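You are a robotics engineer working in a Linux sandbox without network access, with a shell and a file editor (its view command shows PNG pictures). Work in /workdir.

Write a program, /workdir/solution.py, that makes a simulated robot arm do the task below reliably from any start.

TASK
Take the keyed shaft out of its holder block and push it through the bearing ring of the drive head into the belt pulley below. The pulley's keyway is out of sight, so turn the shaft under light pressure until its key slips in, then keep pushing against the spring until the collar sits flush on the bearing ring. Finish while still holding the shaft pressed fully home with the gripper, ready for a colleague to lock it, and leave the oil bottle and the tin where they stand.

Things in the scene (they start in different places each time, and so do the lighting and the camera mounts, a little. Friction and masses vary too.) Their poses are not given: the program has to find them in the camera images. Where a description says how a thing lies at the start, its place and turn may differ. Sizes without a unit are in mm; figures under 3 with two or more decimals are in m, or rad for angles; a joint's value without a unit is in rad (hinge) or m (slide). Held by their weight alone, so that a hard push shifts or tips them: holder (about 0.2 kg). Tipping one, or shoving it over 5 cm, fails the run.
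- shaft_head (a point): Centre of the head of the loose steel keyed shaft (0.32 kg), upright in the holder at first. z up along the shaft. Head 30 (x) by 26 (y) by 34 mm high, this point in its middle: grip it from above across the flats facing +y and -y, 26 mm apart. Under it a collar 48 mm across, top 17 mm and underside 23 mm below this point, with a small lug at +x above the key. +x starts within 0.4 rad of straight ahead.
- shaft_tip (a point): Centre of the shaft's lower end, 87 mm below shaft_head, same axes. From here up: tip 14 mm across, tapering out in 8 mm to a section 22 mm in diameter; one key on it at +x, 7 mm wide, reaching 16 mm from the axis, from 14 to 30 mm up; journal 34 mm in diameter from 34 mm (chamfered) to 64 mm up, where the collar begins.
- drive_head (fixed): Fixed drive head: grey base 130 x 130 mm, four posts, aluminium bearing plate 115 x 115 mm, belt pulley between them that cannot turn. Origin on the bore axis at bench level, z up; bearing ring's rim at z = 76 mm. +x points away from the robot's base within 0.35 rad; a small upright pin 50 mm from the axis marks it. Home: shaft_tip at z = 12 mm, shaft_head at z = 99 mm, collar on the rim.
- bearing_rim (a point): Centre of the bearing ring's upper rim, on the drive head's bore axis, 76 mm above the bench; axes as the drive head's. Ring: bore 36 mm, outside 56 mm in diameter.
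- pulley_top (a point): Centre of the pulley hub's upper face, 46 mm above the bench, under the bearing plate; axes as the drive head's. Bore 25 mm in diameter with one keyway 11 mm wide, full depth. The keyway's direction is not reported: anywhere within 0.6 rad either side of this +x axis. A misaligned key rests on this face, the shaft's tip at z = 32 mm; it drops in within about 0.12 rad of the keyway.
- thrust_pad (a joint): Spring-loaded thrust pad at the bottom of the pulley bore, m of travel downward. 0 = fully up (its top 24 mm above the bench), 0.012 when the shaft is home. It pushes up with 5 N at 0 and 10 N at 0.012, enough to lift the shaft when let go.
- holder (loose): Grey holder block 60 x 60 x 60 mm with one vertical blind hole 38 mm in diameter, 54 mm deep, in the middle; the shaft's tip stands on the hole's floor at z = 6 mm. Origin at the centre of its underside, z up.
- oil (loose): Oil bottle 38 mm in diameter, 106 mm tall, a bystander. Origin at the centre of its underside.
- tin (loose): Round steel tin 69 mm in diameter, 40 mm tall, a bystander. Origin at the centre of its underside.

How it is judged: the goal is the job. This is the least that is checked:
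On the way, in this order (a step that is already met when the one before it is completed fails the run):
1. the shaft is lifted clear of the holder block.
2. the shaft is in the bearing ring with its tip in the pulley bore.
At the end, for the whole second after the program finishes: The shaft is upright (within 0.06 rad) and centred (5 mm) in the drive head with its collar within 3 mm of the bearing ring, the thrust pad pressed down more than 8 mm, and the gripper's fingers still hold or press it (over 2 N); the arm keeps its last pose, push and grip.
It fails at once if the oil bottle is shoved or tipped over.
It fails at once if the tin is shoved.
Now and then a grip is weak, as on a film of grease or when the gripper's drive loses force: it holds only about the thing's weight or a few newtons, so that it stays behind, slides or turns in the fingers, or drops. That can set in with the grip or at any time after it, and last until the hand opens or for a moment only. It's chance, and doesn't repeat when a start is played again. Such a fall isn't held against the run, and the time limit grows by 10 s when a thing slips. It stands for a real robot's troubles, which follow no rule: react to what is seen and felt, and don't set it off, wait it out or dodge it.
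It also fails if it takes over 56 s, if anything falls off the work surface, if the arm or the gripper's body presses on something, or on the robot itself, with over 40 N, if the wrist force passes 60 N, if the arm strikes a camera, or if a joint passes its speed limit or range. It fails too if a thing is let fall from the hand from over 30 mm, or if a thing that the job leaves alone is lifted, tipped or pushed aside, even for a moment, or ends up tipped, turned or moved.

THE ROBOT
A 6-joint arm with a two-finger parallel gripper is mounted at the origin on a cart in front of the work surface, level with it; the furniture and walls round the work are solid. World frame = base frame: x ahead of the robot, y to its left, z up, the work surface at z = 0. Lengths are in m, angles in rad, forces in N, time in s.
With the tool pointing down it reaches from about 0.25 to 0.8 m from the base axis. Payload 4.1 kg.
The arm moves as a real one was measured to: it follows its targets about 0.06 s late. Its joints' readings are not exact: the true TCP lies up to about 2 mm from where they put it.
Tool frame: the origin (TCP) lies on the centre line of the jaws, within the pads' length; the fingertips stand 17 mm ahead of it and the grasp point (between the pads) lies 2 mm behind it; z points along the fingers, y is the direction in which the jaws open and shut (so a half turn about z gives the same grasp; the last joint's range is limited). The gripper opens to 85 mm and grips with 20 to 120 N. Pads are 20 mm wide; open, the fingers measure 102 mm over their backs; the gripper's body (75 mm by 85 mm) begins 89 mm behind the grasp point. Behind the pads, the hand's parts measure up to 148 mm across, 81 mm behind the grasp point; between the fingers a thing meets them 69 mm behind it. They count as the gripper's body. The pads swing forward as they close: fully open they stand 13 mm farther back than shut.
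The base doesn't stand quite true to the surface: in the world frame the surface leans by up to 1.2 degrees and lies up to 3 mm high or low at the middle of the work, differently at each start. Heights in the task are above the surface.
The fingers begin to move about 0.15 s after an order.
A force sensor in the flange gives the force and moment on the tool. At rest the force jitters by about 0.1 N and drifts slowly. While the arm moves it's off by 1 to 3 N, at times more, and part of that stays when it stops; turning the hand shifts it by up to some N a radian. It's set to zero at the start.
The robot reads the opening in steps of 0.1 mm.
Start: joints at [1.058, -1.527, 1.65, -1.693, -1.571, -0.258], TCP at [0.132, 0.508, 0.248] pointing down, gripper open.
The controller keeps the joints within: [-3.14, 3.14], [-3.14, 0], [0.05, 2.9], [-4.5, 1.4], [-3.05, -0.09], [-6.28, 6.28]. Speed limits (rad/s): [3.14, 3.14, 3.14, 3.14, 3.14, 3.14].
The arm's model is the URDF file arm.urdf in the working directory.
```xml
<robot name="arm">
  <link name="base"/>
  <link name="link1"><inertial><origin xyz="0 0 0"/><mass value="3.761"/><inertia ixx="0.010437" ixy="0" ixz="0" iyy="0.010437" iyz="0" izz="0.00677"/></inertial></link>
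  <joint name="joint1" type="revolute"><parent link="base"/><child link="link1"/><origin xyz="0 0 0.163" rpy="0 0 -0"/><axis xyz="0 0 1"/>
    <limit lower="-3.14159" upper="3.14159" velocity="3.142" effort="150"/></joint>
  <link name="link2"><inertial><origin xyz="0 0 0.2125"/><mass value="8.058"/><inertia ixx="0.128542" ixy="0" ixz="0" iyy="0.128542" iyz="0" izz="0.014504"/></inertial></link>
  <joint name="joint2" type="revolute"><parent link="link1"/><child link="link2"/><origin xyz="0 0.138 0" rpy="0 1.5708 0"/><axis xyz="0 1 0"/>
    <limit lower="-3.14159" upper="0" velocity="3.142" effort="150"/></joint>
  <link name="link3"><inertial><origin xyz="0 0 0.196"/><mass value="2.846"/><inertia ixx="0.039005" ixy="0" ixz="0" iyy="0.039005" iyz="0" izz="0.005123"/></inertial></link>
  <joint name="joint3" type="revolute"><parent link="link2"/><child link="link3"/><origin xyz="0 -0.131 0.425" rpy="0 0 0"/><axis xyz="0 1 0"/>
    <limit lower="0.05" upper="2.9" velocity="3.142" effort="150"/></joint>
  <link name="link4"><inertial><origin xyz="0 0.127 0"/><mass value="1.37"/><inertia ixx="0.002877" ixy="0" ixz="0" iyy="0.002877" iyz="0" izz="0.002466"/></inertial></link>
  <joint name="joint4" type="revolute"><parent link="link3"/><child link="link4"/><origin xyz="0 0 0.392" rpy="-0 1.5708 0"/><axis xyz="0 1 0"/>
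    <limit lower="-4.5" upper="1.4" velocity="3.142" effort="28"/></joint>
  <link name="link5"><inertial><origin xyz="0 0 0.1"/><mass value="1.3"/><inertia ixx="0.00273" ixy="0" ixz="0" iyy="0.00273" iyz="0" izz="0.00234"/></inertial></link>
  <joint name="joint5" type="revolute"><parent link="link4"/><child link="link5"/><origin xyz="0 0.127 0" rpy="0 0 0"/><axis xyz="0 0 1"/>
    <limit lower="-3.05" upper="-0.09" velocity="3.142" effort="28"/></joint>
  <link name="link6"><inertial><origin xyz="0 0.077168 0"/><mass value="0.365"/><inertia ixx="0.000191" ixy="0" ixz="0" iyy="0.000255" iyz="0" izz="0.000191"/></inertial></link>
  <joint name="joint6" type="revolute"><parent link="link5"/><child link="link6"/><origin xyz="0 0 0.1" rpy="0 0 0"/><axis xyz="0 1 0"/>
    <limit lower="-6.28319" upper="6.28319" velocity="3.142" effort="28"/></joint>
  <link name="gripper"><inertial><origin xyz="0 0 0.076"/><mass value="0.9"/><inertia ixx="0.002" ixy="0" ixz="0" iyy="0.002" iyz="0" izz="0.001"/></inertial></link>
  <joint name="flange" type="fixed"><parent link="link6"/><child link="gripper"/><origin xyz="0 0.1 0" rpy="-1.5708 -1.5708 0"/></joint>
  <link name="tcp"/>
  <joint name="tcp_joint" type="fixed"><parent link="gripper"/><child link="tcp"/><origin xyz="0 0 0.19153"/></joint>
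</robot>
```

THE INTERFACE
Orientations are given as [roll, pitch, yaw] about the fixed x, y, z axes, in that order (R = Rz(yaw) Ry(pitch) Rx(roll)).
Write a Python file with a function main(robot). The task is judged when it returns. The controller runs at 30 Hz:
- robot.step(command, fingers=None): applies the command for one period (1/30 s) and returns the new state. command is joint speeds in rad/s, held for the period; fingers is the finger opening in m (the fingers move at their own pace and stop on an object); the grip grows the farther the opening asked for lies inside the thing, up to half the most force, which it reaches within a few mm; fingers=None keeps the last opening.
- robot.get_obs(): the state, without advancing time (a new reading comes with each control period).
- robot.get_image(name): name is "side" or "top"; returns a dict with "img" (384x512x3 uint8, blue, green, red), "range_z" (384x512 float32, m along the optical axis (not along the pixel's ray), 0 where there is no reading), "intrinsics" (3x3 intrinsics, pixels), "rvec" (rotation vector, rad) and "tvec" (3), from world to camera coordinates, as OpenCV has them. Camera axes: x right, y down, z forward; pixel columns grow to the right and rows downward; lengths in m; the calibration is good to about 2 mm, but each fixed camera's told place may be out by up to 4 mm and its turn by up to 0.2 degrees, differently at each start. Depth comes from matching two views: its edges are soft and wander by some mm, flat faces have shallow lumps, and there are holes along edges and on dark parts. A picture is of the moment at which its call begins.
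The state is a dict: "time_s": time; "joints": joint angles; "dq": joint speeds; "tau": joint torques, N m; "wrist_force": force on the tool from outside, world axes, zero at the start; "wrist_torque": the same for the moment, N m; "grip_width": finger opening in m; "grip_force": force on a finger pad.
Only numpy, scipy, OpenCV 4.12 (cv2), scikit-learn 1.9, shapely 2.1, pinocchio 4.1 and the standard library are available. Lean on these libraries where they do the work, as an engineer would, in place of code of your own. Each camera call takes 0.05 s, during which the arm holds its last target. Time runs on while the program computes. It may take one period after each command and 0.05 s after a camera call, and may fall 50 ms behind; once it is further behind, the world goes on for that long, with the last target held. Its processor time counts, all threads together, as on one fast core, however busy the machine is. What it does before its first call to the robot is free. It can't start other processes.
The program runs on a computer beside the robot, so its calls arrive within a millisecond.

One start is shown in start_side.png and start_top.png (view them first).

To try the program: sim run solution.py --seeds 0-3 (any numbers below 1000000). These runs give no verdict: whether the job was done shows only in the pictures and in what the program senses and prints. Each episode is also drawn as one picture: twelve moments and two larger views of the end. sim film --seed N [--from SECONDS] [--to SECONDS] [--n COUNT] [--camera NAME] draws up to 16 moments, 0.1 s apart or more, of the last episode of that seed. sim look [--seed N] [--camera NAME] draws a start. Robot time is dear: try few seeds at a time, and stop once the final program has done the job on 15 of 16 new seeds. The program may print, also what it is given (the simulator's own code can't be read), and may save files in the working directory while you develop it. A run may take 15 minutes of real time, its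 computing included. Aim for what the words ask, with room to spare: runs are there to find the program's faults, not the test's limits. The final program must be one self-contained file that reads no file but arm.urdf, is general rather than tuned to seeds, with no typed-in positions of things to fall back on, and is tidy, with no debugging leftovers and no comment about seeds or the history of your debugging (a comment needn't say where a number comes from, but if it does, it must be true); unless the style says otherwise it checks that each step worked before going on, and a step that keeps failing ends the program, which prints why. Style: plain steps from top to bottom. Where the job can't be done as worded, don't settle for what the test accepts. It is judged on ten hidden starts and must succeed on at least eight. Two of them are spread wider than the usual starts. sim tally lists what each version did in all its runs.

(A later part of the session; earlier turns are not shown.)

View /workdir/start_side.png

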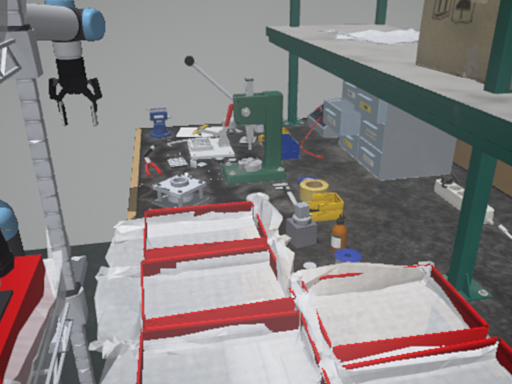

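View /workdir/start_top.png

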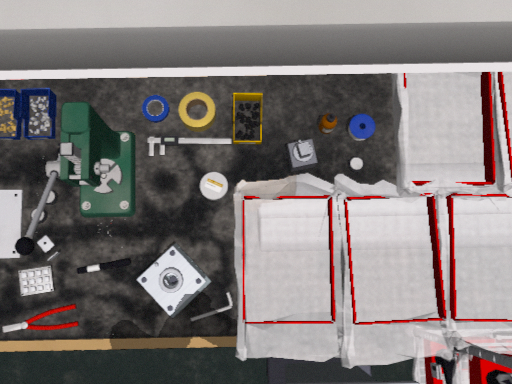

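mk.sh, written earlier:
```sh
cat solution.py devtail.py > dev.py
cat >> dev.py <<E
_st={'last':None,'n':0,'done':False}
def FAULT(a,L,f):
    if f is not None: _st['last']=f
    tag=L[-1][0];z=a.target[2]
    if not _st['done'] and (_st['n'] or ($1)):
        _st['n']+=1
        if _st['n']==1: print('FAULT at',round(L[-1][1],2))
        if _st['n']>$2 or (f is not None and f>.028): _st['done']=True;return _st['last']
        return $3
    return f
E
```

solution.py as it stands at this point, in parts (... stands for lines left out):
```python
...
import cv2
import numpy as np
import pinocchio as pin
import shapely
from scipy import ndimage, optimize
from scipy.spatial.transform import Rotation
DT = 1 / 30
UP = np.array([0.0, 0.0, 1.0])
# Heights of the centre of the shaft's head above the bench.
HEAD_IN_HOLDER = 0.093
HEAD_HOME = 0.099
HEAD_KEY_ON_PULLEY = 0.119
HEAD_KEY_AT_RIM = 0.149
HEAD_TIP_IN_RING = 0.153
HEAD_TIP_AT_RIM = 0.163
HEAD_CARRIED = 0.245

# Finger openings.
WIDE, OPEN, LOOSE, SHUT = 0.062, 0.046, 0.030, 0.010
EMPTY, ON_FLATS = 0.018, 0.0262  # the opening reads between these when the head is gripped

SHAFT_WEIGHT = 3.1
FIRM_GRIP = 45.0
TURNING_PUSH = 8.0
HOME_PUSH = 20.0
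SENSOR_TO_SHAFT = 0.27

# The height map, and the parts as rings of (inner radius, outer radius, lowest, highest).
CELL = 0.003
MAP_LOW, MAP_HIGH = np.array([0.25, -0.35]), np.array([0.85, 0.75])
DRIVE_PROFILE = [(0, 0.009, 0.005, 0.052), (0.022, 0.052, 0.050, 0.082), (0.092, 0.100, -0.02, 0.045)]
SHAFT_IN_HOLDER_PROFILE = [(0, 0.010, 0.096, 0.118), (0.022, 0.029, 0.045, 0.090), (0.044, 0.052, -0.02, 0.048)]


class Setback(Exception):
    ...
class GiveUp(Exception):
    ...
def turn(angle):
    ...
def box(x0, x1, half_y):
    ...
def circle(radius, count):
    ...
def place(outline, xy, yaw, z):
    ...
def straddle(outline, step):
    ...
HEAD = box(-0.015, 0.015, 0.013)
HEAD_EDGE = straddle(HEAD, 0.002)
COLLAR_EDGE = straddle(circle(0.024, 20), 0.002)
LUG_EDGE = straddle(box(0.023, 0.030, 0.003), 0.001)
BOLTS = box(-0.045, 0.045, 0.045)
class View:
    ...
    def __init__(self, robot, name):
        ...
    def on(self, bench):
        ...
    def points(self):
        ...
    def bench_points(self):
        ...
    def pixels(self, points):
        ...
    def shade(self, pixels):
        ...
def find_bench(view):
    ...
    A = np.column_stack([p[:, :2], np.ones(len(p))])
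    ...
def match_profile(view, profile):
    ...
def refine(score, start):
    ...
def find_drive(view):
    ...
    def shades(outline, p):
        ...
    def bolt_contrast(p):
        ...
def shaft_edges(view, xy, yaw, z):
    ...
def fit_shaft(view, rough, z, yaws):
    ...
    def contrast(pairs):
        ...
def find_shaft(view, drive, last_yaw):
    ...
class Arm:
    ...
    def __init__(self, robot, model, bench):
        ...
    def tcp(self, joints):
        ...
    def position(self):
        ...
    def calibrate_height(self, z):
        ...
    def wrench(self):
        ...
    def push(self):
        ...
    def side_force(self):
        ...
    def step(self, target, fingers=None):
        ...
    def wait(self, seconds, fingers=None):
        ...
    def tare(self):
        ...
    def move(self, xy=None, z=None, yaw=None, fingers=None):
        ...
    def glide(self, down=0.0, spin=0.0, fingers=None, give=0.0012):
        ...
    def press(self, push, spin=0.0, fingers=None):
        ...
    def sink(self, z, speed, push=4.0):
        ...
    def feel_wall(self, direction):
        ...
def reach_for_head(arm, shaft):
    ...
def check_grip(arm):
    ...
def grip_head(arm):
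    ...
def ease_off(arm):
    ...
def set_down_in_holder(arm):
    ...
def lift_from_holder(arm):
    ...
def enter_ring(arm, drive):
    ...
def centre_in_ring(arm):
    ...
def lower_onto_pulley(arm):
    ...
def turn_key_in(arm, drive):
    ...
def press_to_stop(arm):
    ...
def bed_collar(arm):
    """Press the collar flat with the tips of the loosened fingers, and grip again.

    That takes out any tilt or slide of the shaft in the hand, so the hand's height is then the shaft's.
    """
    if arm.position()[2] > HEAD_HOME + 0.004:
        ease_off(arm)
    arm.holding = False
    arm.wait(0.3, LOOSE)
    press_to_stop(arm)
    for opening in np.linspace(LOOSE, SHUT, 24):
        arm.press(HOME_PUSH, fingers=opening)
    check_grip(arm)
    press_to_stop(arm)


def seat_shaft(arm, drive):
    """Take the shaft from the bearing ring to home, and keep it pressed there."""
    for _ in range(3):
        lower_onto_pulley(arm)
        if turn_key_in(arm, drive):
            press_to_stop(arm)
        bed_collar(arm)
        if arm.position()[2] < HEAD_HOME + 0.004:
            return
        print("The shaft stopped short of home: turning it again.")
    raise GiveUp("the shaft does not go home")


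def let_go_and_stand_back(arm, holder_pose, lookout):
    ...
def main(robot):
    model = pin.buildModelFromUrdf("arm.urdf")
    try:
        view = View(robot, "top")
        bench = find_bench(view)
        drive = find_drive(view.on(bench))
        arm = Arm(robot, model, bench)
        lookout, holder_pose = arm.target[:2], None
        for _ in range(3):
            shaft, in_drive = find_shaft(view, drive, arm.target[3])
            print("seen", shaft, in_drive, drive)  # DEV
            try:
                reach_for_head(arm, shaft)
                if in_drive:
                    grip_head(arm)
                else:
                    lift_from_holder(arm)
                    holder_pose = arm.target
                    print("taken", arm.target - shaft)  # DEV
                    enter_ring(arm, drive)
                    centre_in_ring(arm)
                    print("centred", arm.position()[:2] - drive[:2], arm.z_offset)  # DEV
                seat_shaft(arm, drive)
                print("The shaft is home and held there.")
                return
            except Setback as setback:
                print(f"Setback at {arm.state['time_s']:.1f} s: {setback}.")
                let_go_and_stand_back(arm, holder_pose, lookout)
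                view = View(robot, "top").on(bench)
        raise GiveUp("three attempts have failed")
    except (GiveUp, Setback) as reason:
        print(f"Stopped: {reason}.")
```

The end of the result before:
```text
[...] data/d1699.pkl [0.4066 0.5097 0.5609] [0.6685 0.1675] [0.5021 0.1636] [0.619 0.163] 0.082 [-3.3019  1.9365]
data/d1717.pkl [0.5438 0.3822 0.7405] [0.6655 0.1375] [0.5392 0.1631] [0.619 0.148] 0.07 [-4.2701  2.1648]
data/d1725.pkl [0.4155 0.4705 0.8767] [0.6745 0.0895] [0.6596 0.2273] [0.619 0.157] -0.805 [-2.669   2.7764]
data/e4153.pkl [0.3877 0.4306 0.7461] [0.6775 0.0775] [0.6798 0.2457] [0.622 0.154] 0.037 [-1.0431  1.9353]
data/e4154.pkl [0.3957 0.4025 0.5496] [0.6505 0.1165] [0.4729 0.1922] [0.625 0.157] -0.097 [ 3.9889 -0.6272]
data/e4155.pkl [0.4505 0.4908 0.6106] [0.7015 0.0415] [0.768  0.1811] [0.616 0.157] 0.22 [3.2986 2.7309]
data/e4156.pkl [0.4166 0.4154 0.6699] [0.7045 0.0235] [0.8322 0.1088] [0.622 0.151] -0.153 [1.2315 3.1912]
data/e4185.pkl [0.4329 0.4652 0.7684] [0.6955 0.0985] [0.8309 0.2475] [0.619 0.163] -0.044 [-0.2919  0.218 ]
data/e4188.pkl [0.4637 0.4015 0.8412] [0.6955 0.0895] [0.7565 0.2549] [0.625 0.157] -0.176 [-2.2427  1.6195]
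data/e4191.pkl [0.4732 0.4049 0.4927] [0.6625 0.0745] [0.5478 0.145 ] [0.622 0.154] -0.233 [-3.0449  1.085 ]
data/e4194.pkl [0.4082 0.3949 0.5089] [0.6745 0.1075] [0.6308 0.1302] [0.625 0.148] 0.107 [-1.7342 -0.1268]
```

```bash
cd /workdir; cp solution.py sol_dev.py; python - <<'E'
s=''.join(l for l in open('solution.py') if '# DEV' not in l)
def rep(a,b):
    global s
    assert s.count(a)==1,a
    s=s.replace(a,b)
rep('''                print("The shaft is home and held there.")
''','''                print(f"The shaft is home ({1000 * (arm.position()[2] - HEAD_HOME):+.1f} mm from the expected height), "
                      f"pressed with {arm.push():.0f} N and gripped with {arm.state['grip_force']:.0f} N.")
''')
rep('''    if arm.position()[2] > HEAD_HOME + 0.004:
        ease_off(arm)
''','''    if arm.slipped:
        print("The grip has given since it was taken: gripping anew on the collar.")
    if arm.position()[2] > HEAD_HOME + HOME_TOLERANCE:
        ease_off(arm)
''')
rep('if arm.position()[2] < HEAD_HOME + 0.004:','if arm.position()[2] < HEAD_HOME + HOME_TOLERANCE:')
rep('HEAD_CARRIED = 0.245\n','HEAD_CARRIED = 0.245\nHOME_TOLERANCE = 0.004  # for the arm\'s own height error; the next place the shaft can stop is 20 mm higher\n')
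rep('''SHAFT_WEIGHT = 3.1
''','''# Forces.
SHAFT_WEIGHT = 3.1
''')
rep('''HOME_PUSH = 20.0
SENSOR_TO_SHAFT = 0.27
''','''HOME_PUSH = 20.0

SENSOR_TO_SHAFT = 0.27  # lever from the force sensor to where the shaft touches things
''')
open('solution.py','w').write(s)
E
cat solution.py; awk 'length>120' solution.py
```

```text
"""Move the keyed shaft from its holder into the drive head and hold it pressed home.

The top camera finds the parts to within some millimetres; heights, the bore's centre and the
keyway are then found by touch. Poses are [x, y, z, yaw] in the bench's frame, in m and rad.
"""
import cv2
import numpy as np
import pinocchio as pin
import shapely
from scipy import ndimage, optimize
from scipy.spatial.transform import Rotation

DT = 1 / 30
UP = np.array([0.0, 0.0, 1.0])

# Heights of the centre of the shaft's head above the bench.
HEAD_IN_HOLDER = 0.093
HEAD_HOME = 0.099
HEAD_KEY_ON_PULLEY = 0.119
HEAD_KEY_AT_RIM = 0.149
HEAD_TIP_IN_RING = 0.153
HEAD_TIP_AT_RIM = 0.163
HEAD_CARRIED = 0.245
HOME_TOLERANCE = 0.004  # for the arm's own height error; the next place the shaft can stop is 20 mm higher

# Finger openings.
WIDE, OPEN, LOOSE, SHUT = 0.062, 0.046, 0.030, 0.010
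EMPTY, ON_FLATS = 0.018, 0.0262  # the opening reads between these when the head is gripped

# Forces.
SHAFT_WEIGHT = 3.1
FIRM_GRIP = 45.0
TURNING_PUSH = 8.0
HOME_PUSH = 20.0

SENSOR_TO_SHAFT = 0.27  # lever from the force sensor to where the shaft touches things

# The height map, and the parts as rings of (inner radius, outer radius, lowest, highest).
CELL = 0.003
MAP_LOW, MAP_HIGH = np.array([0.25, -0.35]), np.array([0.85, 0.75])
DRIVE_PROFILE = [(0, 0.009, 0.005, 0.052), (0.022, 0.052, 0.050, 0.082), (0.092, 0.100, -0.02, 0.045)]
SHAFT_IN_HOLDER_PROFILE = [(0, 0.010, 0.096, 0.118), (0.022, 0.029, 0.045, 0.090), (0.044, 0.052, -0.02, 0.048)]


class Setback(Exception):
    """A step did not work, but the job can be taken up again."""


class GiveUp(Exception):
    """The job cannot go on."""


# ---------------------------------------------------------------- geometry

def turn(angle):
    return Rotation.from_rotvec(angle * UP).as_matrix()


def box(x0, x1, half_y):
    return np.array([[x0, -half_y], [x1, -half_y], [x1, half_y], [x0, half_y]])


def circle(radius, count):
    angles = np.linspace(0, 2 * np.pi, count, endpoint=False)
    return radius * np.column_stack([np.cos(angles), np.sin(angles)])


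def place(outline, xy, yaw, z):
    """Points of a level outline, set down at a pose."""
    return np.column_stack([outline, np.zeros(len(outline))]) @ turn(yaw).T + [xy[0], xy[1], z]


def straddle(outline, step):
    """Points just inside and just outside a counter-clockwise outline."""
    ring = shapely.get_coordinates(shapely.segmentize(shapely.LinearRing(outline), step))
    along = np.diff(ring, axis=0)
    outward = along[:, ::-1] * [1, -1] / np.linalg.norm(along, axis=1, keepdims=True)
    middle = ring[:-1] + along / 2
    return middle - 0.0015 * outward, middle + 0.0015 * outward


HEAD = box(-0.015, 0.015, 0.013)
HEAD_EDGE = straddle(HEAD, 0.002)
COLLAR_EDGE = straddle(circle(0.024, 20), 0.002)
LUG_EDGE = straddle(box(0.023, 0.030, 0.003), 0.001)
BOLTS = box(-0.045, 0.045, 0.045)


# ---------------------------------------------------------------- seeing

class View:
    """A few pictures of one camera, averaged."""

    def __init__(self, robot, name):
        shots = [robot.get_image(name) for _ in range(4)]
        self.grey = np.mean([cv2.cvtColor(s["img"], cv2.COLOR_BGR2GRAY) for s in shots], axis=0, dtype=np.float32)
        depths = np.array([s["range_z"] for s in shots])
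        self.valid = (depths.min(axis=0) > 0) & (np.ptp(depths, axis=0) < 0.04)
        self.depth = depths.mean(axis=0)
        self.K = np.asarray(shots[0]["intrinsics"])
        self.R = Rotation.from_rotvec(np.ravel(shots[0]["rvec"])).as_matrix()
        self.t = np.ravel(shots[0]["tvec"])

    def on(self, bench):
        """Work in the bench's frame from here on, with the depths scaled so that the bench reads z = 0."""
        self.R, self.t = self.R @ bench.rotation, self.R @ bench.translation + self.t
        camera_height = -self.R[:, 2] @ self.t
        self.depth *= camera_height / (camera_height - np.median(self.bench_points()[:, 2]))
        return self

    def points(self):
        v, u = np.nonzero(self.valid)
        rays = np.column_stack([u, v, np.ones(len(u))]) @ np.linalg.inv(self.K).T
        return (rays * self.depth[v, u, None] - self.t) @ self.R

    def bench_points(self):
        """The dark points near z = 0."""
        p = self.points()
        p = p[(self.grey[self.valid] < 110) & (abs(p[:, 2]) < 0.03) & (p[:, 0] > 0.27) & (p[:, 0] < MAP_HIGH[0])]
        if len(p) < 2000:
            raise GiveUp("the bench is not in sight")
        return p[::4]

    def pixels(self, points):
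        p = (points @ self.R.T + self.t) @ self.K.T
        return p[..., :2] / p[..., 2:]

    def shade(self, pixels):
        return ndimage.map_coordinates(self.grey, [pixels[..., 1], pixels[..., 0]], order=1, mode="nearest")


def find_bench(view):
    """The bench's frame: its lean as seen, and at z = 0 in the middle of the work, which is surer than depth."""
    p = view.bench_points()
    A = np.column_stack([p[:, :2], np.ones(len(p))])
    slope = optimize.least_squares(
        lambda w: A @ w - p[:, 2], np.zeros(3), jac=lambda w: A, loss="cauchy", f_scale=0.002).x[:2]
    middle = (MAP_LOW + MAP_HIGH) / 2
    return pin.SE3(Rotation.from_rotvec([slope[1], -slope[0], 0]).as_matrix(), -(slope @ middle) * UP)


def match_profile(view, profile):
    """Where the heights best fit a profile of rings, and how well (0 to 1)."""
    p = view.points()
    p = p[np.all((p[:, :2] > MAP_LOW) & (p[:, :2] < MAP_HIGH), axis=1) & (p[:, 2] < 0.45)]
    heights = np.full(np.ceil((MAP_HIGH - MAP_LOW) / CELL).astype(int), np.nan, np.float32)
    np.fmax.at(heights, tuple(((p[:, :2] - MAP_LOW) / CELL).astype(int).T), p[:, 2])
    seen = np.isfinite(heights).astype(np.float32)
    score = np.ones_like(heights)
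    for inner, outer, low, high in profile:
        n = int(outer / CELL)
        radius = CELL * np.hypot(*np.mgrid[-n:n + 1, -n:n + 1])
        ring = ((radius >= inner) & (radius <= outer)).astype(np.float32)
        fits = ((heights > low) & (heights < high)).astype(np.float32)
        score *= cv2.filter2D(fits, -1, ring) / np.maximum(cv2.filter2D(seen, -1, ring), 0.5 * ring.sum())
    score = ndimage.gaussian_filter(score, 1)
    cell = np.unravel_index(score.argmax(), score.shape)
    return MAP_LOW + CELL * (np.array(cell) + 0.5), score.max()


def refine(score, start):
    """The [x, y, yaw] near start with the highest score."""
    simplex = start + np.vstack([np.zeros(3), np.diag([0.0015, 0.0015, 0.04])])
    return optimize.minimize(lambda p: -score(p), start, method="Nelder-Mead",
                             options={"initial_simplex": simplex, "maxfev": 70}).x


def find_drive(view):
    """The drive head's [x, y, yaw], from the four dark bolts and the pin on its plate."""
    rough, match = match_profile(view, DRIVE_PROFILE)
    if match < 0.6:
        raise GiveUp("the drive head is not in sight")
    on_bolts, round_bolts = ((BOLTS[:, None] + circle(r, 8)).reshape(-1, 2) for r in (0.004, 0.009))

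    def shades(outline, p):
        return view.shade(view.pixels(place(outline, p[:2], p[2], 0.066)))

    def bolt_contrast(p):
        return shades(round_bolts, p).mean() - shades(on_bolts, p).mean()

    pose = refine(bolt_contrast, max((np.r_[rough, yaw] for yaw in np.arange(0, np.pi / 2, 0.03)), key=bolt_contrast))
    pin_patch = np.mgrid[0.046:0.0545:0.001, -0.005:0.0055:0.001].reshape(2, -1).T
    quarter_turns = [pose + [0, 0, k * np.pi / 2] for k in (-1, 0, 1)]
    return max(quarter_turns, key=lambda p: shades(pin_patch, p).std())


def shaft_edges(view, xy, yaw, z):
    """Pixels on the lighter and on the darker side of the visible edges of head, collar and lug."""
    top, foot = z + 0.017, z - 0.017
    head = shapely.MultiPoint(view.pixels(np.vstack([place(HEAD, xy, yaw, h) for h in (top, foot)]))).convex_hull
    pairs = [np.stack([view.pixels(place(side, xy, yaw, top)) for side in HEAD_EDGE])]
    for edge in (HEAD_EDGE[::-1], COLLAR_EDGE, LUG_EDGE):
        pair = np.stack([view.pixels(place(side, xy, yaw, foot)) for side in edge])
        pairs.append(pair[:, ~shapely.contains_xy(head, *pair[0].T)])
    return np.concatenate(pairs, axis=1)


def fit_shaft(view, rough, z, yaws):
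    """The pose of an upright shaft whose head is near rough, at height z."""
    def contrast(pairs):
        light, dark = view.shade(pairs)
        return np.tanh(4 * (light - dark) / (light + dark + 1)).mean(axis=-1)

    offsets = np.mgrid[-7:8, -7:8].reshape(2, -1).T * 0.001
    shifts = view.pixels(place(offsets, rough, 0, z)) - view.pixels(np.r_[rough, z])
    scores = np.array([contrast(shaft_edges(view, rough, yaw, z)[:, None] + shifts[:, None]) for yaw in yaws])
    i, j = np.unravel_index(scores.argmax(), scores.shape)
    x, y, yaw = refine(lambda p: contrast(shaft_edges(view, p[:2], p[2], z)), np.r_[rough + offsets[j], yaws[i]])
    return np.array([x, y, z, yaw])


def find_shaft(view, drive, last_yaw):
    """The shaft's pose, and whether it stands in the drive head rather than in the holder."""
    p = view.points()
    over_bore = p[(np.linalg.norm(p[:, :2] - drive[:2], axis=1) < 0.03) & (p[:, 2] > 0.1) & (p[:, 2] < 0.2)]
    if len(over_bore) > 40:
        top = np.percentile(over_bore[:, 2], 85)
        head = over_bore[over_bore[:, 2] > top - 0.008]
        return fit_shaft(view, head[:, :2].mean(axis=0), top - 0.014, last_yaw + np.arange(-0.7, 0.75, 0.1)), True
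    rough, match = match_profile(view, SHAFT_IN_HOLDER_PROFILE)
    if match < 0.35:
        raise GiveUp("the shaft stands neither in the holder nor in the drive head")
    return fit_shaft(view, rough, HEAD_IN_HOLDER, np.arange(-1.3, 1.35, 0.1)), False


# ---------------------------------------------------------------- moving and feeling

class Arm:
    """The arm with its tool square to the bench. Its yaw is that of the key of a shaft in the hand."""

    def __init__(self, robot, model, bench):
        self.robot, self.model, self.data, self.bench = robot, model, model.createData(), bench
        self.frame = model.getFrameId("tcp")
        self.state = robot.get_obs()
        self.joint_target = np.array(self.state["joints"])
        tcp = self.tcp(self.joint_target)
        self.target = np.r_[tcp.translation, np.arctan2(tcp.rotation[1, 0], tcp.rotation[0, 0])]
        self.zero = np.zeros(6)
        self.holding = False
        self.held_width = 0.0
        self.slipped = False  # the grip has slackened or shifted since it was taken
        self.z_offset = 0.0  # height of the TCP over the head's centre, as the joints report it

    def tcp(self, joints):
        pin.framesForwardKinematics(self.model, self.data, joints)
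        return self.bench.actInv(self.data.oMf[self.frame])

    def position(self):
        return self.tcp(np.asarray(self.state["joints"])).translation - self.z_offset * UP

    def calibrate_height(self, z):
        """Take the hand's present height to be z."""
        error = self.position()[2] - z
        self.z_offset += error
        self.target = self.target - [0, 0, error, 0]

    def wrench(self):
        """Force and moment of the surroundings on the hand and on a shaft in it."""
        to_bench = self.bench.rotation.T
        force = to_bench @ self.state["wrist_force"] + self.holding * SHAFT_WEIGHT * UP
        return np.r_[force, to_bench @ self.state["wrist_torque"]] - self.zero

    def push(self):
        return self.wrench()[2]

    def side_force(self):
        """The sideways force below the hand, from the moment, which is far quieter than the force."""
        moment = self.wrench()[3:]
        return np.array([-moment[1], moment[0]]) / SENSOR_TO_SHAFT

    def step(self, target, fingers=None):
        goal = pin.SE3(turn(target[3]) @ np.diag([1.0, -1.0, -1.0]), target[:3] + self.z_offset * UP)
        joints = self.joint_target.copy()
        for _ in range(2):
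            error = pin.log6(self.tcp(joints).actInv(goal)).vector
            joints += np.linalg.solve(pin.computeFrameJacobian(self.model, self.data, joints, self.frame), error)
        speeds = (joints - self.joint_target) / DT
        speeds /= max(1.0, abs(speeds).max() / 2.4)
        self.joint_target += speeds * DT
        self.target = target
        self.state = self.robot.step(speeds, fingers)
        if self.holding:
            width = self.state["grip_width"]
            self.slipped |= abs(width - self.held_width) > 0.0004 or self.state["grip_force"] < FIRM_GRIP
            if width < EMPTY:
                self.holding = False
                raise Setback("the shaft slipped out of the fingers")

    def wait(self, seconds, fingers=None):
        for _ in range(round(seconds / DT)):
            self.step(self.target, fingers)

    def tare(self):
        self.wait(0.13)
        readings = []
        for _ in range(5):
            self.step(self.target)
            readings.append(self.wrench())
        self.zero = self.zero + np.median(readings, axis=0)

    def move(self, xy=None, z=None, yaw=None, fingers=None):
        """A smooth straight move through free space; what is not given stays."""
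        start, goal = self.target, self.target.copy()
        for part, value in ((slice(2), xy), (2, z), (3, yaw)):
            if value is not None:
                goal[part] = value
        distance = np.linalg.norm((goal - start)[:3])
        count = int(max(distance / 0.35, np.sqrt(distance / 0.25), abs(goal[3] - start[3]) / 1.0, 0.2) / DT)
        for s in np.arange(1, count + 1) / count:
            self.step(start + (goal - start) * s ** 3 * (10 - 15 * s + 6 * s ** 2), fingers)

    def glide(self, down=0.0, spin=0.0, fingers=None, give=0.0012):
        """One period of going down and turning, giving way to sideways forces and to twist."""
        aside = np.clip(give * self.side_force(), -0.015, 0.015)
        self.step(self.target + np.r_[aside, -down, spin + 0.3 * self.wrench()[5]] * DT, fingers)

    def press(self, push, spin=0.0, fingers=None):
        """One period of pressing down with the given force."""
        self.glide(np.clip(0.0008 * (push - self.push()), -0.01, 0.015), spin, fingers)

    def sink(self, z, speed, push=4.0):
        """Go down to z, slowing while pushed sideways. False if something bears the hand up first."""
        for _ in range(int(((self.target[2] - z) / speed + 2.0) / DT)):
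            if self.target[2] <= z:
                return True
            if self.push() > push:
                self.wait(0.1)
                if self.push() > push:
                    return False
            self.glide(speed * np.clip(1.2 - np.linalg.norm(self.side_force()) / 4, 0.1, 1))
        return False

    def feel_wall(self, direction):
        """Move sideways until the shaft touches something; where that was."""
        for _ in range(int(0.022 / 0.013 / DT)):
            self.step(self.target + np.r_[0.013 * direction, 0, 0] * DT)
            if self.side_force() @ direction < -0.6:
                return self.position()[:2]
        raise Setback("the shaft's tip is not in the bearing ring")


# ---------------------------------------------------------------- the steps

def reach_for_head(arm, shaft):
    """Bring the open fingers down round the head."""
    z = shaft[2]
    arm.move(shaft[:2], z + 0.09, shaft[3], OPEN)
    for opening in (OPEN, WIDE):
        arm.move(z=z + 0.048, fingers=opening)
        arm.tare()
        if arm.sink(z + 0.012, 0.03):
            return
    raise Setback("the fingers land on top of the head")


def check_grip(arm):
    """Make sure that the shut fingers have the head by its flats, and watch the grip from here on."""
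    if not EMPTY < arm.state["grip_width"] < ON_FLATS:
        raise Setback("the fingers did not close on the head's flats")
    arm.holding, arm.slipped, arm.held_width = True, False, arm.state["grip_width"]


def grip_head(arm):
    """Close in until the head has centred the hand, slide down to the collar and grip just above it."""
    for opening in np.r_[np.arange(arm.state["grip_width"], LOOSE, -0.001), [LOOSE] * 6]:
        arm.glide(fingers=opening, give=0.012)
    if arm.sink(HEAD_IN_HOLDER - 0.02, 0.012, push=3.0):
        raise Setback("the fingertips did not find the collar")
    arm.move(z=arm.position()[2] + 0.0008)
    arm.wait(0.4, SHUT)
    check_grip(arm)


def ease_off(arm):
    """Rise until what is under the shaft bears no more than its weight."""
    for _ in range(int(1.1 / DT)):
        if arm.push() < SHAFT_WEIGHT + 1:
            return
        arm.glide(-0.015)


def set_down_in_holder(arm):
    """Lower the shaft from above the holder onto the floor of its hole and let go."""
    arm.move(z=min(arm.target[2], HEAD_IN_HOLDER + 0.09))
    arm.wait(0.15)
    if arm.sink(HEAD_IN_HOLDER + 0.035, 0.035, push=6.0):
        arm.sink(HEAD_IN_HOLDER - 0.005, 0.02)
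    if arm.position()[2] > HEAD_IN_HOLDER + 0.04:
        raise GiveUp("the shaft does not go back into the holder")
    ease_off(arm)
    arm.holding = False
    arm.wait(0.5, OPEN)


def lift_from_holder(arm):
    """Grip the shaft and draw it straight up; if the grip gives on the way, set it down and grip anew."""
    for _ in range(3):
        grip_head(arm)
        arm.calibrate_height(HEAD_IN_HOLDER)
        for z in (HEAD_IN_HOLDER + 0.02, HEAD_CARRIED):
            if not arm.slipped:
                arm.move(z=z)
        if not arm.slipped:
            return
        print("The grip gave while lifting: gripping anew.")
        set_down_in_holder(arm)
    raise GiveUp("the grip keeps giving")


def enter_ring(arm, drive):
    """Carry the shaft over and bring its tip into the bearing ring, trying round about if it lands on the rim."""
    yaw = drive[2] - 0.55
    arm.move(drive[:2], yaw=yaw)
    arm.move(z=HEAD_TIP_AT_RIM + 0.04)
    if not arm.slipped:
        arm.move(z=HEAD_TIP_AT_RIM + 0.018)
    arm.tare()
    for spot in place(np.vstack([[0, 0], -circle(0.009, 6)]), drive[:2], yaw, 0):
        arm.move(spot[:2])
        if arm.sink(HEAD_TIP_IN_RING, 0.025):
            return
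        arm.move(z=arm.position()[2] + 0.005)
    raise Setback("the tip does not enter the bearing ring")


def centre_in_ring(arm):
    """Touch the bore on both sides, across the key and then along it, and go to the middle."""
    for direction in turn(arm.target[3]).T[[1, 0], :2]:
        start = arm.target[:2]
        one_side = arm.feel_wall(direction)
        arm.move(start)
        other_side = arm.feel_wall(-direction)
        arm.move((one_side + other_side) / 2)


def lower_onto_pulley(arm):
    """Go down until the key rests on the pulley or, if it happens to meet the keyway, the tip on the pad."""
    if arm.sink(HEAD_KEY_ON_PULLEY + 0.005, 0.025):
        arm.sink(HEAD_KEY_ON_PULLEY - 0.006, 0.012)
    if arm.position()[2] > HEAD_KEY_AT_RIM - 0.004 and not arm.slipped:
        raise Setback("the shaft does not pass the bearing ring")


def turn_key_in(arm, drive):
    """Turn under light pressure until the shaft sinks or the keyway's side stops it. False if neither."""
    keyed = max(arm.position()[2], HEAD_KEY_ON_PULLEY) - 0.005
    for way, reach in ((1, 0.85), (-1, 0.95)):
        for _ in range(int(6 / DT)):
            if arm.position()[2] < keyed or way * arm.wrench()[5] < -0.3:
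                return True
            if way * (arm.target[3] - drive[2]) > reach:
                break
            arm.press(TURNING_PUSH, 0.45 * way if arm.push() > TURNING_PUSH / 2 else 0.0)
    return False


def press_to_stop(arm):
    """Push down, harder than the spring can bear, until the hand has come to rest."""
    arm.sink(HEAD_HOME + 0.003, 0.015, push=HOME_PUSH - 6)
    steady = 0
    for _ in range(int(4 / DT)):
        arm.press(HOME_PUSH)
        steady = steady + 1 if abs(arm.push() - HOME_PUSH) < 2 else 0
        if steady * DT > 0.3:
            return
    raise GiveUp("the hand does not come to rest on the shaft")


def bed_collar(arm):
    """Press the collar flat with the tips of the loosened fingers, and grip again.

    That takes out any tilt or slide of the shaft in the hand, so the hand's height is then the shaft's.
    """
    if arm.slipped:
        print("The grip has given since it was taken: gripping anew on the collar.")
    if arm.position()[2] > HEAD_HOME + HOME_TOLERANCE:
        ease_off(arm)
    arm.holding = False
    arm.wait(0.3, LOOSE)
    press_to_stop(arm)
    for opening in np.linspace(LOOSE, SHUT, 24):
        arm.press(HOME_PUSH, fingers=opening)
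    check_grip(arm)
    press_to_stop(arm)


def seat_shaft(arm, drive):
    """Take the shaft from the bearing ring to home, and keep it pressed there."""
    for _ in range(3):
        lower_onto_pulley(arm)
        if turn_key_in(arm, drive):
            press_to_stop(arm)
        bed_collar(arm)
        if arm.position()[2] < HEAD_HOME + HOME_TOLERANCE:
            return
        print("The shaft stopped short of home: turning it again.")
    raise GiveUp("the shaft does not go home")


def let_go_and_stand_back(arm, holder_pose, lookout):
    """Put back a shaft that is still in the hand, and clear the top camera's view."""
    if arm.holding:
        try:
            arm.move(z=HEAD_CARRIED)
            arm.move(holder_pose[:2], yaw=holder_pose[3])
            set_down_in_holder(arm)
        except Setback as setback:
            print(f"While putting it back, {setback}.")
    arm.wait(0.3, OPEN)
    arm.move(z=HEAD_CARRIED)
    arm.move(lookout)


def main(robot):
    model = pin.buildModelFromUrdf("arm.urdf")
    try:
        view = View(robot, "top")
        bench = find_bench(view)
        drive = find_drive(view.on(bench))
        arm = Arm(robot, model, bench)
        lookout, holder_pose = arm.target[:2], None
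        for _ in range(3):
            shaft, in_drive = find_shaft(view, drive, arm.target[3])
            try:
                reach_for_head(arm, shaft)
                if in_drive:
                    grip_head(arm)
                else:
                    lift_from_holder(arm)
                    holder_pose = arm.target
                    enter_ring(arm, drive)
                    centre_in_ring(arm)
                seat_shaft(arm, drive)
                print(f"The shaft is home ({1000 * (arm.position()[2] - HEAD_HOME):+.1f} mm from the expected height), "
                      f"pressed with {arm.push():.0f} N and gripped with {arm.state['grip_force']:.0f} N.")
                return
            except Setback as setback:
                print(f"Setback at {arm.state['time_s']:.1f} s: {setback}.")
                let_go_and_stand_back(arm, holder_pose, lookout)
                view = View(robot, "top").on(bench)
        raise GiveUp("three attempts have failed")
    except (GiveUp, Setback) as reason:
        print(f"Stopped: {reason}.")
```

```bash
cd /workdir; python - <<'E'
s=open('solution.py').read()
a='''    quarter_turns = [pose + [0, 0, k * np.pi / 2] for k in (-1, 0, 1)]
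    return max(quarter_turns, key=lambda p: shades(pin_patch, p).std())
'''
b='''    quarter_turns = [pose + [0, 0, k * np.pi / 2] for k in (-1, 0, 1)]
    facing_away = [p for p in quarter_turns if abs(p[2] - np.arctan2(p[1], p[0])) < 0.95]
    return max(facing_away, key=lambda p: shades(pin_patch, p).std())
'''
assert a in s
open('solution.py','w').write(s.replace(a,b))
E
python t2.py | cut -c1-45 | head -30; sim run solution.py --seeds 1000-1007
```

```text
data/c0_921.pkl [0.5068 0.4304 0.7113] [ 0.70
data/c1_922.pkl [0.4859 0.4242 0.8753] [ 0.69
data/c2_924.pkl [0.401  0.4563 0.4509] [0.698
data/c3_923.pkl [0.4641 0.4072 0.4876] [0.692
data/d1653.pkl [0.4598 0.4642 0.5768] [0.5395
data/d1654.pkl [0.4295 0.461  0.6222] [ 0.665
data/d1655.pkl [0.4872 0.4389 0.841 ] [0.6865
data/d1656.pkl [0.4447 0.4424 0.7992] [0.6865
data/d1685.pkl [0.5095 0.406  0.6866] [0.6745
data/d1688.pkl [0.5243 0.4236 0.7415] [0.6955
data/d1691.pkl [0.5667 0.3894 0.6604] [0.6775
data/d1699.pkl [0.4066 0.5097 0.5609] [0.6685
data/d1717.pkl [0.5438 0.3822 0.7405] [0.6655
data/d1725.pkl [0.4155 0.4705 0.8767] [0.6745
data/e4153.pkl [0.3877 0.4306 0.7461] [0.6775
data/e4154.pkl [0.3957 0.4025 0.5496] [0.6505
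data/e4155.pkl [0.4505 0.4908 0.6106] [0.7015
data/e4156.pkl [0.4166 0.4154 0.6699] [0.7045
data/e4185.pkl [0.4329 0.4652 0.7684] [0.6955
data/e4188.pkl [0.4637 0.4015 0.8412] [0.6955
data/e4191.pkl [0.4732 0.4049 0.4927] [0.6625
data/e4194.pkl [0.4082 0.3949 0.5089] [0.6745
seed 1000: ran (24.33 s, 0.13 s of it while the program computed)
  peaks (forces smoothed over 0.04 s; joint_speed as a share of its limit): {'wrist_N': 24.06, 'joint_speed': 0.41}
  printed:
    The shaft is home (-0.7 mm from the expected height), pressed with 20 N and gripped with 70 N.
seed 1001: ran (21.92 s, 0.16 s of it while the program computed)
  peaks (forces smoothed over 0.04 s; joint_speed as a share of its limit): {'wrist_N': 23.41, 'joint_speed': 0.39}
  printed:
    The shaft is home (-0.9 mm from the expected height), pressed with 20 N and gripped with 66 N.
seed 1002: ran (22.02 s, 0.22 s of it while the program computed)
  peaks (forces smoothed over 0.04 s; joint_speed as a share of its limit): {'wrist_N': 24.85, 'joint_speed': 0.41}
  printed:
    The shaft is home (+0.3 mm from the expected height), pressed with 20 N and gripped with 66 N.
seed 1003: ran (24.02 s, 0.26 s of it while the program computed)
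  peaks (forces smoothed over 0.04 s; joint_speed as a share of its limit): {'wrist_N': 24.98, 'joint_speed': 0.41}
  printed:
    The shaft is home (-0.7 mm from the expected height), pressed with 20 N and gripped with 68 N.
seed 1004: ran (25.66 s, 0.19 s of it while the program computed)
  peaks (forces smoothed over 0.04 s; joint_speed as a share of its limit): {'wrist_N': 25.07, 'joint_speed': 0.39}
  printed:
    The grip has given since it was taken: gripping anew on the collar.
    The shaft is home (-0.3 mm from the expected height), pressed with 20 N and gripped with 67 N.
seed 1005: ran (23.29 s, 0.23 s of it while the program computed)
  peaks (forces smoothed over 0.04 s; joint_speed as a share of its limit): {'wrist_N': 24.03, 'joint_speed': 0.4}
  printed:
    The shaft is home (-1.1 mm from the expected height), pressed with 20 N and gripped with 17 N.
seed 1006: ran (23.01 s, 0.21 s of it while the program computed)
  peaks (forces smoothed over 0.04 s; joint_speed as a share of its limit): {'wrist_N': 23.43, 'joint_speed': 0.4}
  printed:
    The shaft is home (-0.0 mm from the expected height), pressed with 20 N and gripped with 66 N.
seed 1007: ran (22.48 s, 0.25 s of it while the program computed)
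  peaks (forces smoothed over 0.04 s; joint_speed as a share of its limit): {'wrist_N': 22.24, 'joint_speed': 0.38}
  printed:
    The shaft is home (+0.1 mm from the expected height), pressed with 20 N and gripped with 67 N.
seed 1000 drawn, picture: /workdir/pics/film_50_1000.png
seed 1001 drawn, picture: /workdir/pics/film_50_1001.png
seed 1002 drawn, picture: /workdir/pics/film_50_1002.png
seed 1003 drawn, picture: /workdir/pics/film_50_1003.png
seed 1004 drawn, picture: /workdir/pics/film_50_1004.png
seed 1005 drawn, picture: /workdir/pics/film_50_1005.png
seed 1006 drawn, picture: /workdir/pics/film_50_1006.png
seed 1007 drawn, picture: /workdir/pics/film_50_1007.png
8 run
```

```bash
cd /workdir; sim run solution.py --seeds 1008-1015; sim tally
```

View /workdir/pics/film_50_1005.png

```text
seed 1008: ran (21.94 s, 0.21 s of it while the program computed)
  peaks (forces smoothed over 0.04 s; joint_speed as a share of its limit): {'wrist_N': 24.07, 'joint_speed': 0.42}
  printed:
    The shaft is home (+0.3 mm from the expected height), pressed with 20 N and gripped with 66 N.
seed 1009: ran (28.19 s, 0.19 s of it while the program computed)
  peaks (forces smoothed over 0.04 s; joint_speed as a share of its limit): {'wrist_N': 24.06, 'joint_speed': 0.45}
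  printed:
    The grip gave while lifting: gripping anew.
    The shaft is home (+1.1 mm from the expected height), pressed with 20 N and gripped with 68 N.
seed 1010: ran (28.02 s, 0.22 s of it while the program computed)
  peaks (forces smoothed over 0.04 s; joint_speed as a share of its limit): {'wrist_N': 24.62, 'joint_speed': 0.41}
  printed:
    The grip gave while lifting: gripping anew.
    The shaft is home (-0.0 mm from the expected height), pressed with 20 N and gripped with 66 N.
seed 1011: ran (24.82 s, 0.19 s of it while the program computed)
  peaks (forces smoothed over 0.04 s; joint_speed as a share of its limit): {'wrist_N': 24.88, 'joint_speed': 0.42}
  printed:
    The shaft is home (-0.5 mm from the expected height), pressed with 20 N and gripped with 68 N.
seed 1012: ran (21.38 s, 0.18 s of it while the program computed)
  peaks (forces smoothed over 0.04 s; joint_speed as a share of its limit): {'wrist_N': 23.71, 'joint_speed': 0.38}
  printed:
    The shaft is home (+0.8 mm from the expected height), pressed with 20 N and gripped with 68 N.
seed 1013: ran (23.66 s, 0.23 s of it while the program computed)
  peaks (forces smoothed over 0.04 s; joint_speed as a share of its limit): {'wrist_N': 24.37, 'joint_speed': 0.37}
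  printed:
    The shaft is home (-0.4 mm from the expected height), pressed with 20 N and gripped with 69 N.
seed 1014: ran (23.88 s, 0.28 s of it while the program computed)
  peaks (forces smoothed over 0.04 s; joint_speed as a share of its limit): {'wrist_N': 23.09, 'joint_speed': 0.39}
  printed:
    The shaft is home (-0.9 mm from the expected height), pressed with 20 N and gripped with 71 N.
seed 1015: ran (23.6 s, 0.2 s of it while the program computed)
  peaks (forces smoothed over 0.04 s; joint_speed as a share of its limit): {'wrist_N': 24.03, 'joint_speed': 0.39}
  printed:
    The shaft is home (-2.2 mm from the expected height), pressed with 20 N and gripped with 68 N.
seed 1008 drawn, picture: /workdir/pics/film_58_1008.png
seed 1009 drawn, picture: /workdir/pics/film_58_1009.png
seed 1010 drawn, picture: /workdir/pics/film_58_1010.png
seed 1011 drawn, picture: /workdir/pics/film_58_1011.png
seed 1012 drawn, picture: /workdir/pics/film_58_1012.png
seed 1013 drawn, picture: /workdir/pics/film_58_1013.png
seed 1014 drawn, picture: /workdir/pics/film_58_1014.png
seed 1015 drawn, picture: /workdir/pics/film_58_1015.png
8 run
versions 1-2: 14 runs
version 3, exp.py: 1 runs, on seeds 2; peak wrist force 23 N, highest fall 0 mm, largest shift of a thing to be left alone 0 mm
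version 4, dev.py: 4 runs, on seeds 0-1,3,5; peak wrist force 17 N, highest fall 0 mm, largest shift of a thing to be left alone 1 mm
version 5, dev.py: 8 runs, on seeds 6,9,14,20,22,31,33-34; peak wrist force 18 N, highest fall 0 mm, largest shift of a thing to be left alone 1 mm
version 6, cap.py: 8 runs, on seeds 87,111,117,140,151,176,192,199; peak wrist force 0 N, highest fall 0 mm, largest shift of a thing to be left alone 0 mm
version 7, dev.py: 1 runs, on seeds 140; peak wrist force 29 N, highest fall 0 mm, largest shift of a thing to be left alone 1 mm
version 8, dev.py: 1 runs, on seeds 117; peak wrist force 27 N, highest fall 27 mm, largest shift of a thing to be left alone 0 mm
version 9, dev.py: 1 runs, on seeds 192; peak wrist force 28 N, highest fall 0 mm, largest shift of a thing to be left alone 0 mm
version 10, dev.py: 1 runs, on seeds 111; peak wrist force 37 N, highest fall 7 mm, largest shift of a thing to be left alone 2 mm
version 11, dev.py: 1 runs, on seeds 114; peak wrist force 28 N, highest fall 2 mm, largest shift of a thing to be left alone 0 mm
version 12, dev.py: 1 runs, on seeds 35; peak wrist force 26 N, highest fall 36 mm, largest shift of a thing to be left alone 0 mm
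version 13, dev.py: 1 runs, on seeds 151; peak wrist force 29 N, highest fall 1 mm, largest shift of a thing to be left alone 0 mm
version 14, solution.py as it stands: 16 runs, on seeds 1000-1015; peak wrist force 25 N, highest fall 0 mm, largest shift of a thing to be left alone 2 mm
```

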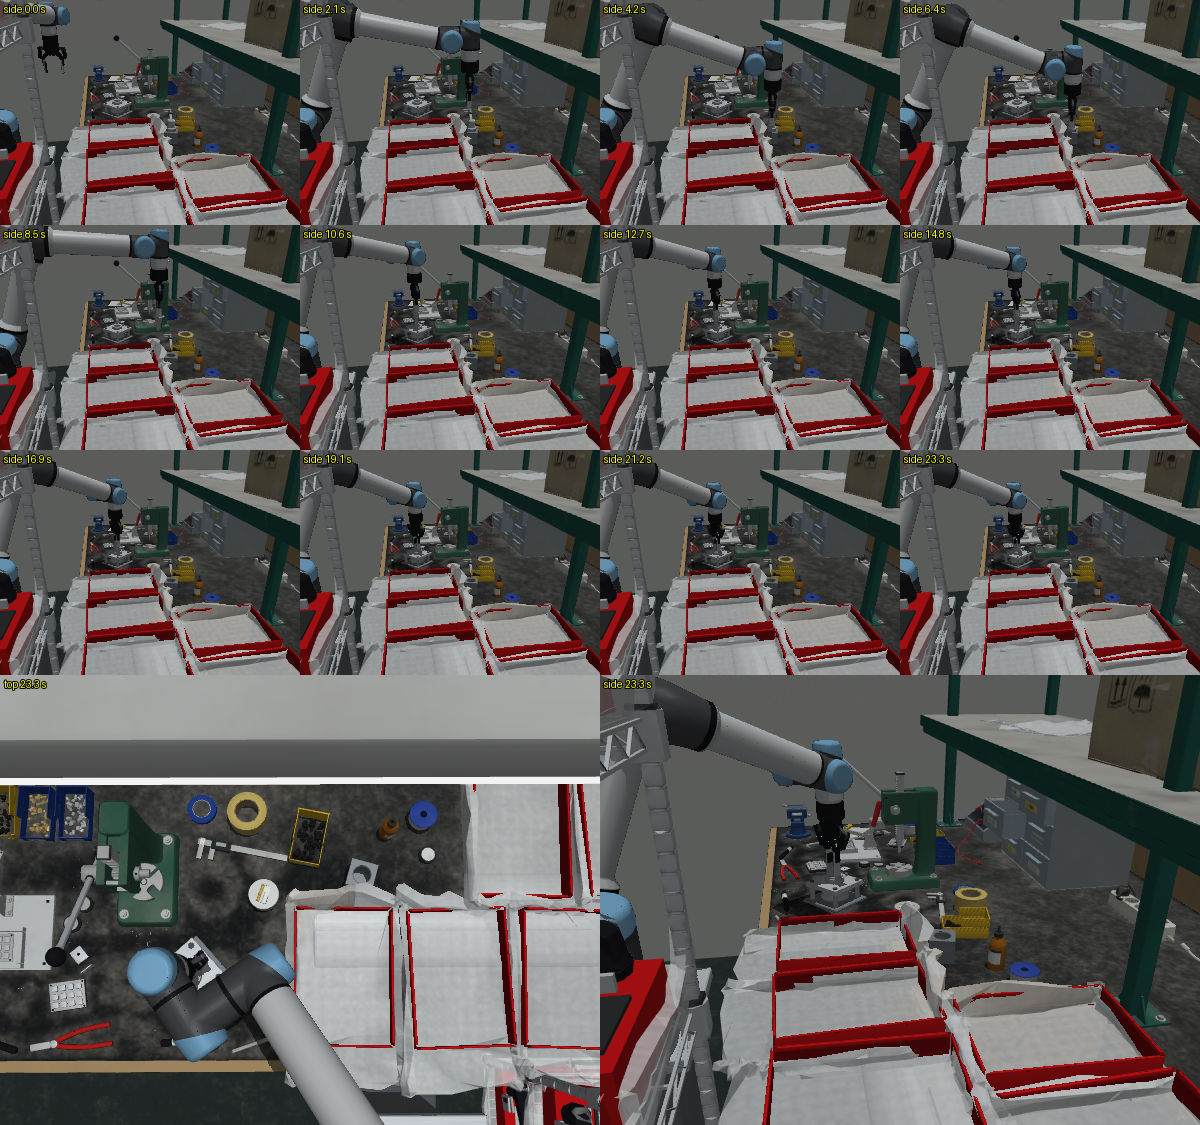

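```bash
cd /workdir; python - <<'E'
import cv2,glob,numpy as np
T=[]
for s in range(1000,1016):
    im=cv2.imread(glob.glob(f'pics/film_*_{s}.png')[0])
    a=cv2.resize(im[810:1000,780:1050],None,fx=1.7,fy=1.7,interpolation=cv2.INTER_CUBIC)
    a=cv2.convertScaleAbs(a,alpha=1.35);cv2.putText(a,str(s),(5,20),0,.7,(0,255,255),2);T.append(a)
cv2.imwrite('a.png',np.vstack([np.hstack(T[i:i+4]) for i in range(0,16,4)]))
E
mkdir -p dev; mv cap.py exp.py per.py arm_part.py t1.py t2.py t3.py v.py v2.py v3.py old.py dev.py devtail.py sol_dev.py mk.sh plot.py show.py data logs looks b.png dev/; rm -rf __pycache__; ls; grep -n "DEV\|seed" solution.py
```

View /workdir/a.png

```text
a.png
arm.urdf
dev
pics
solution.py
start_side.png
start_top.png
```

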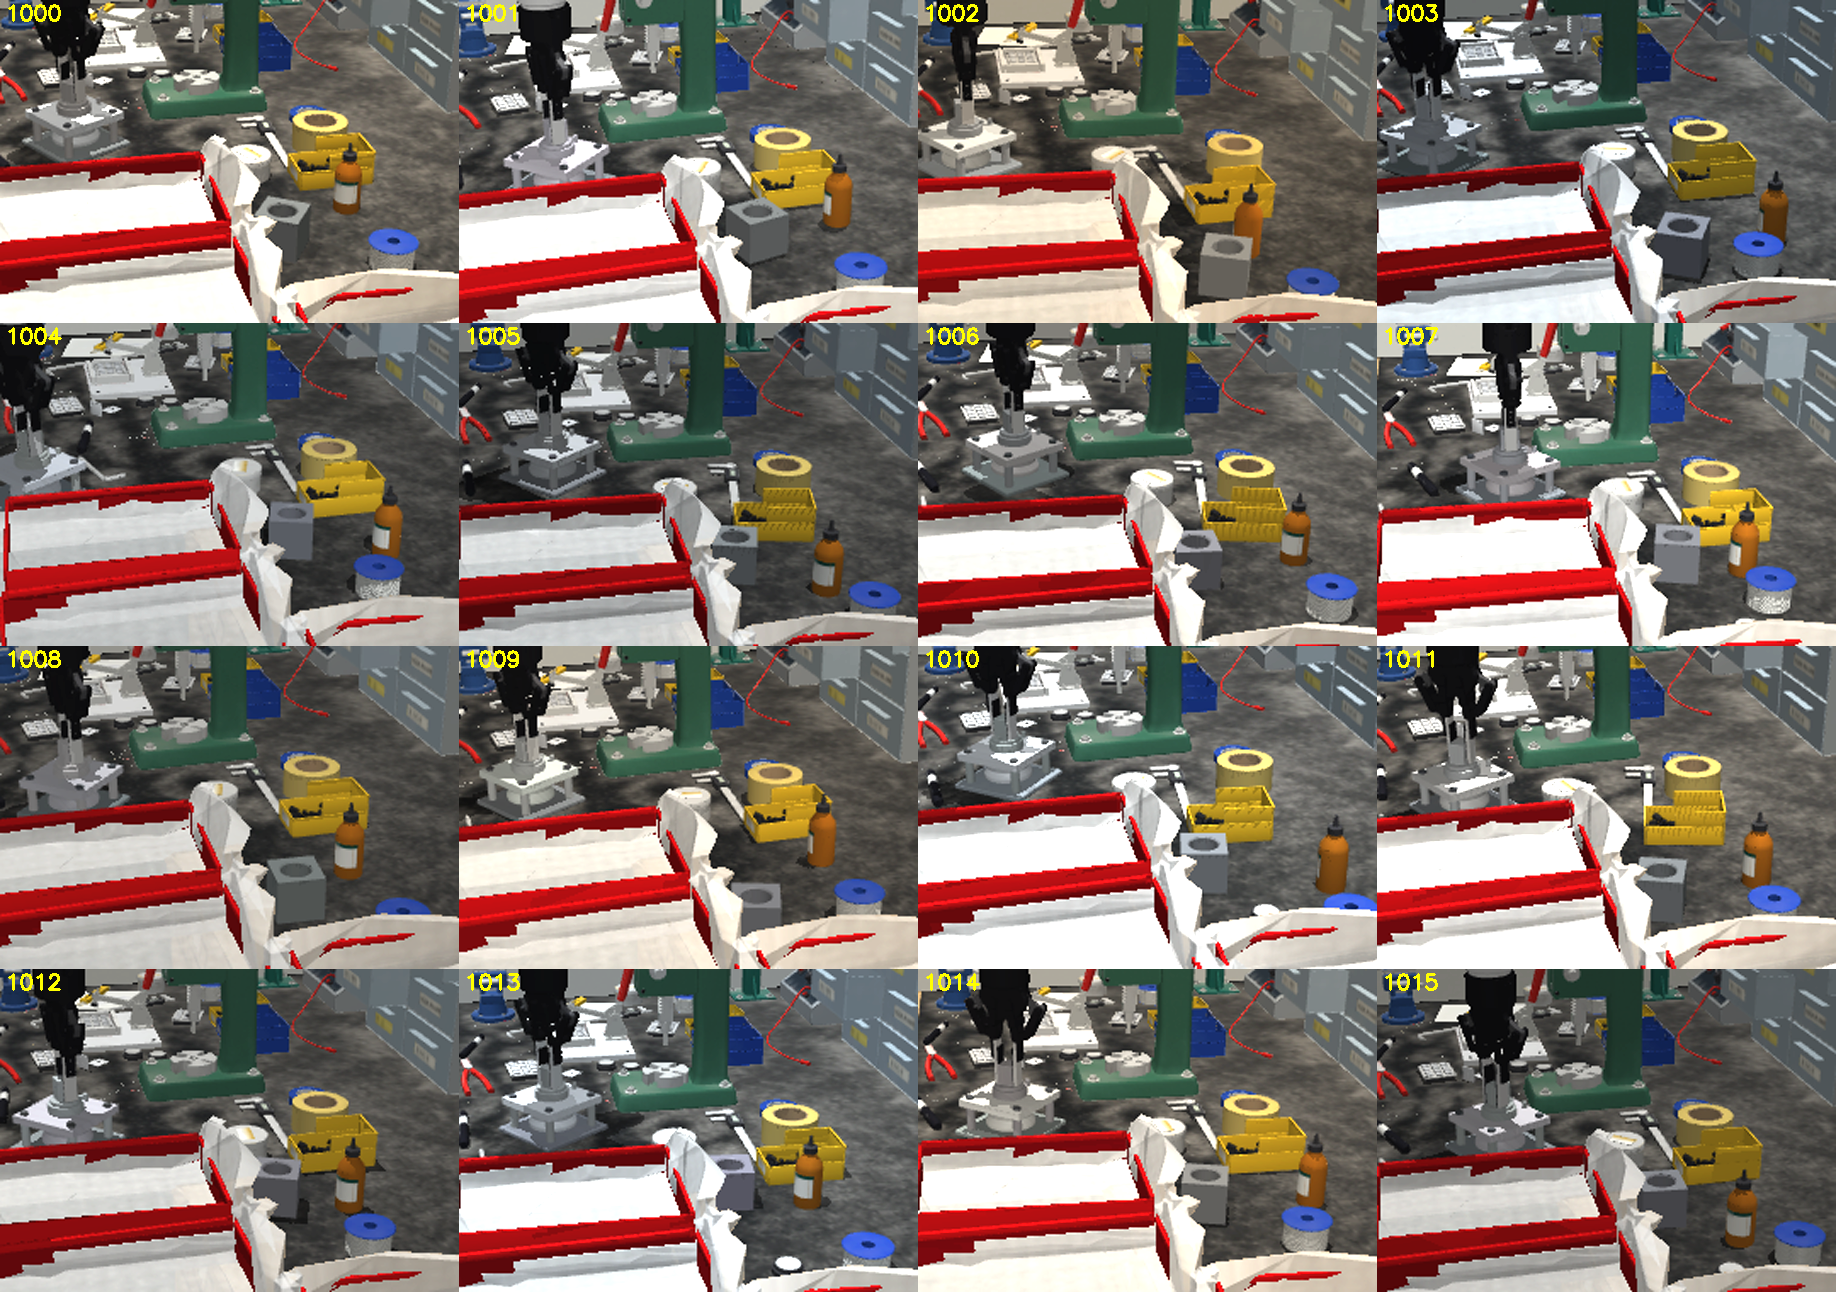

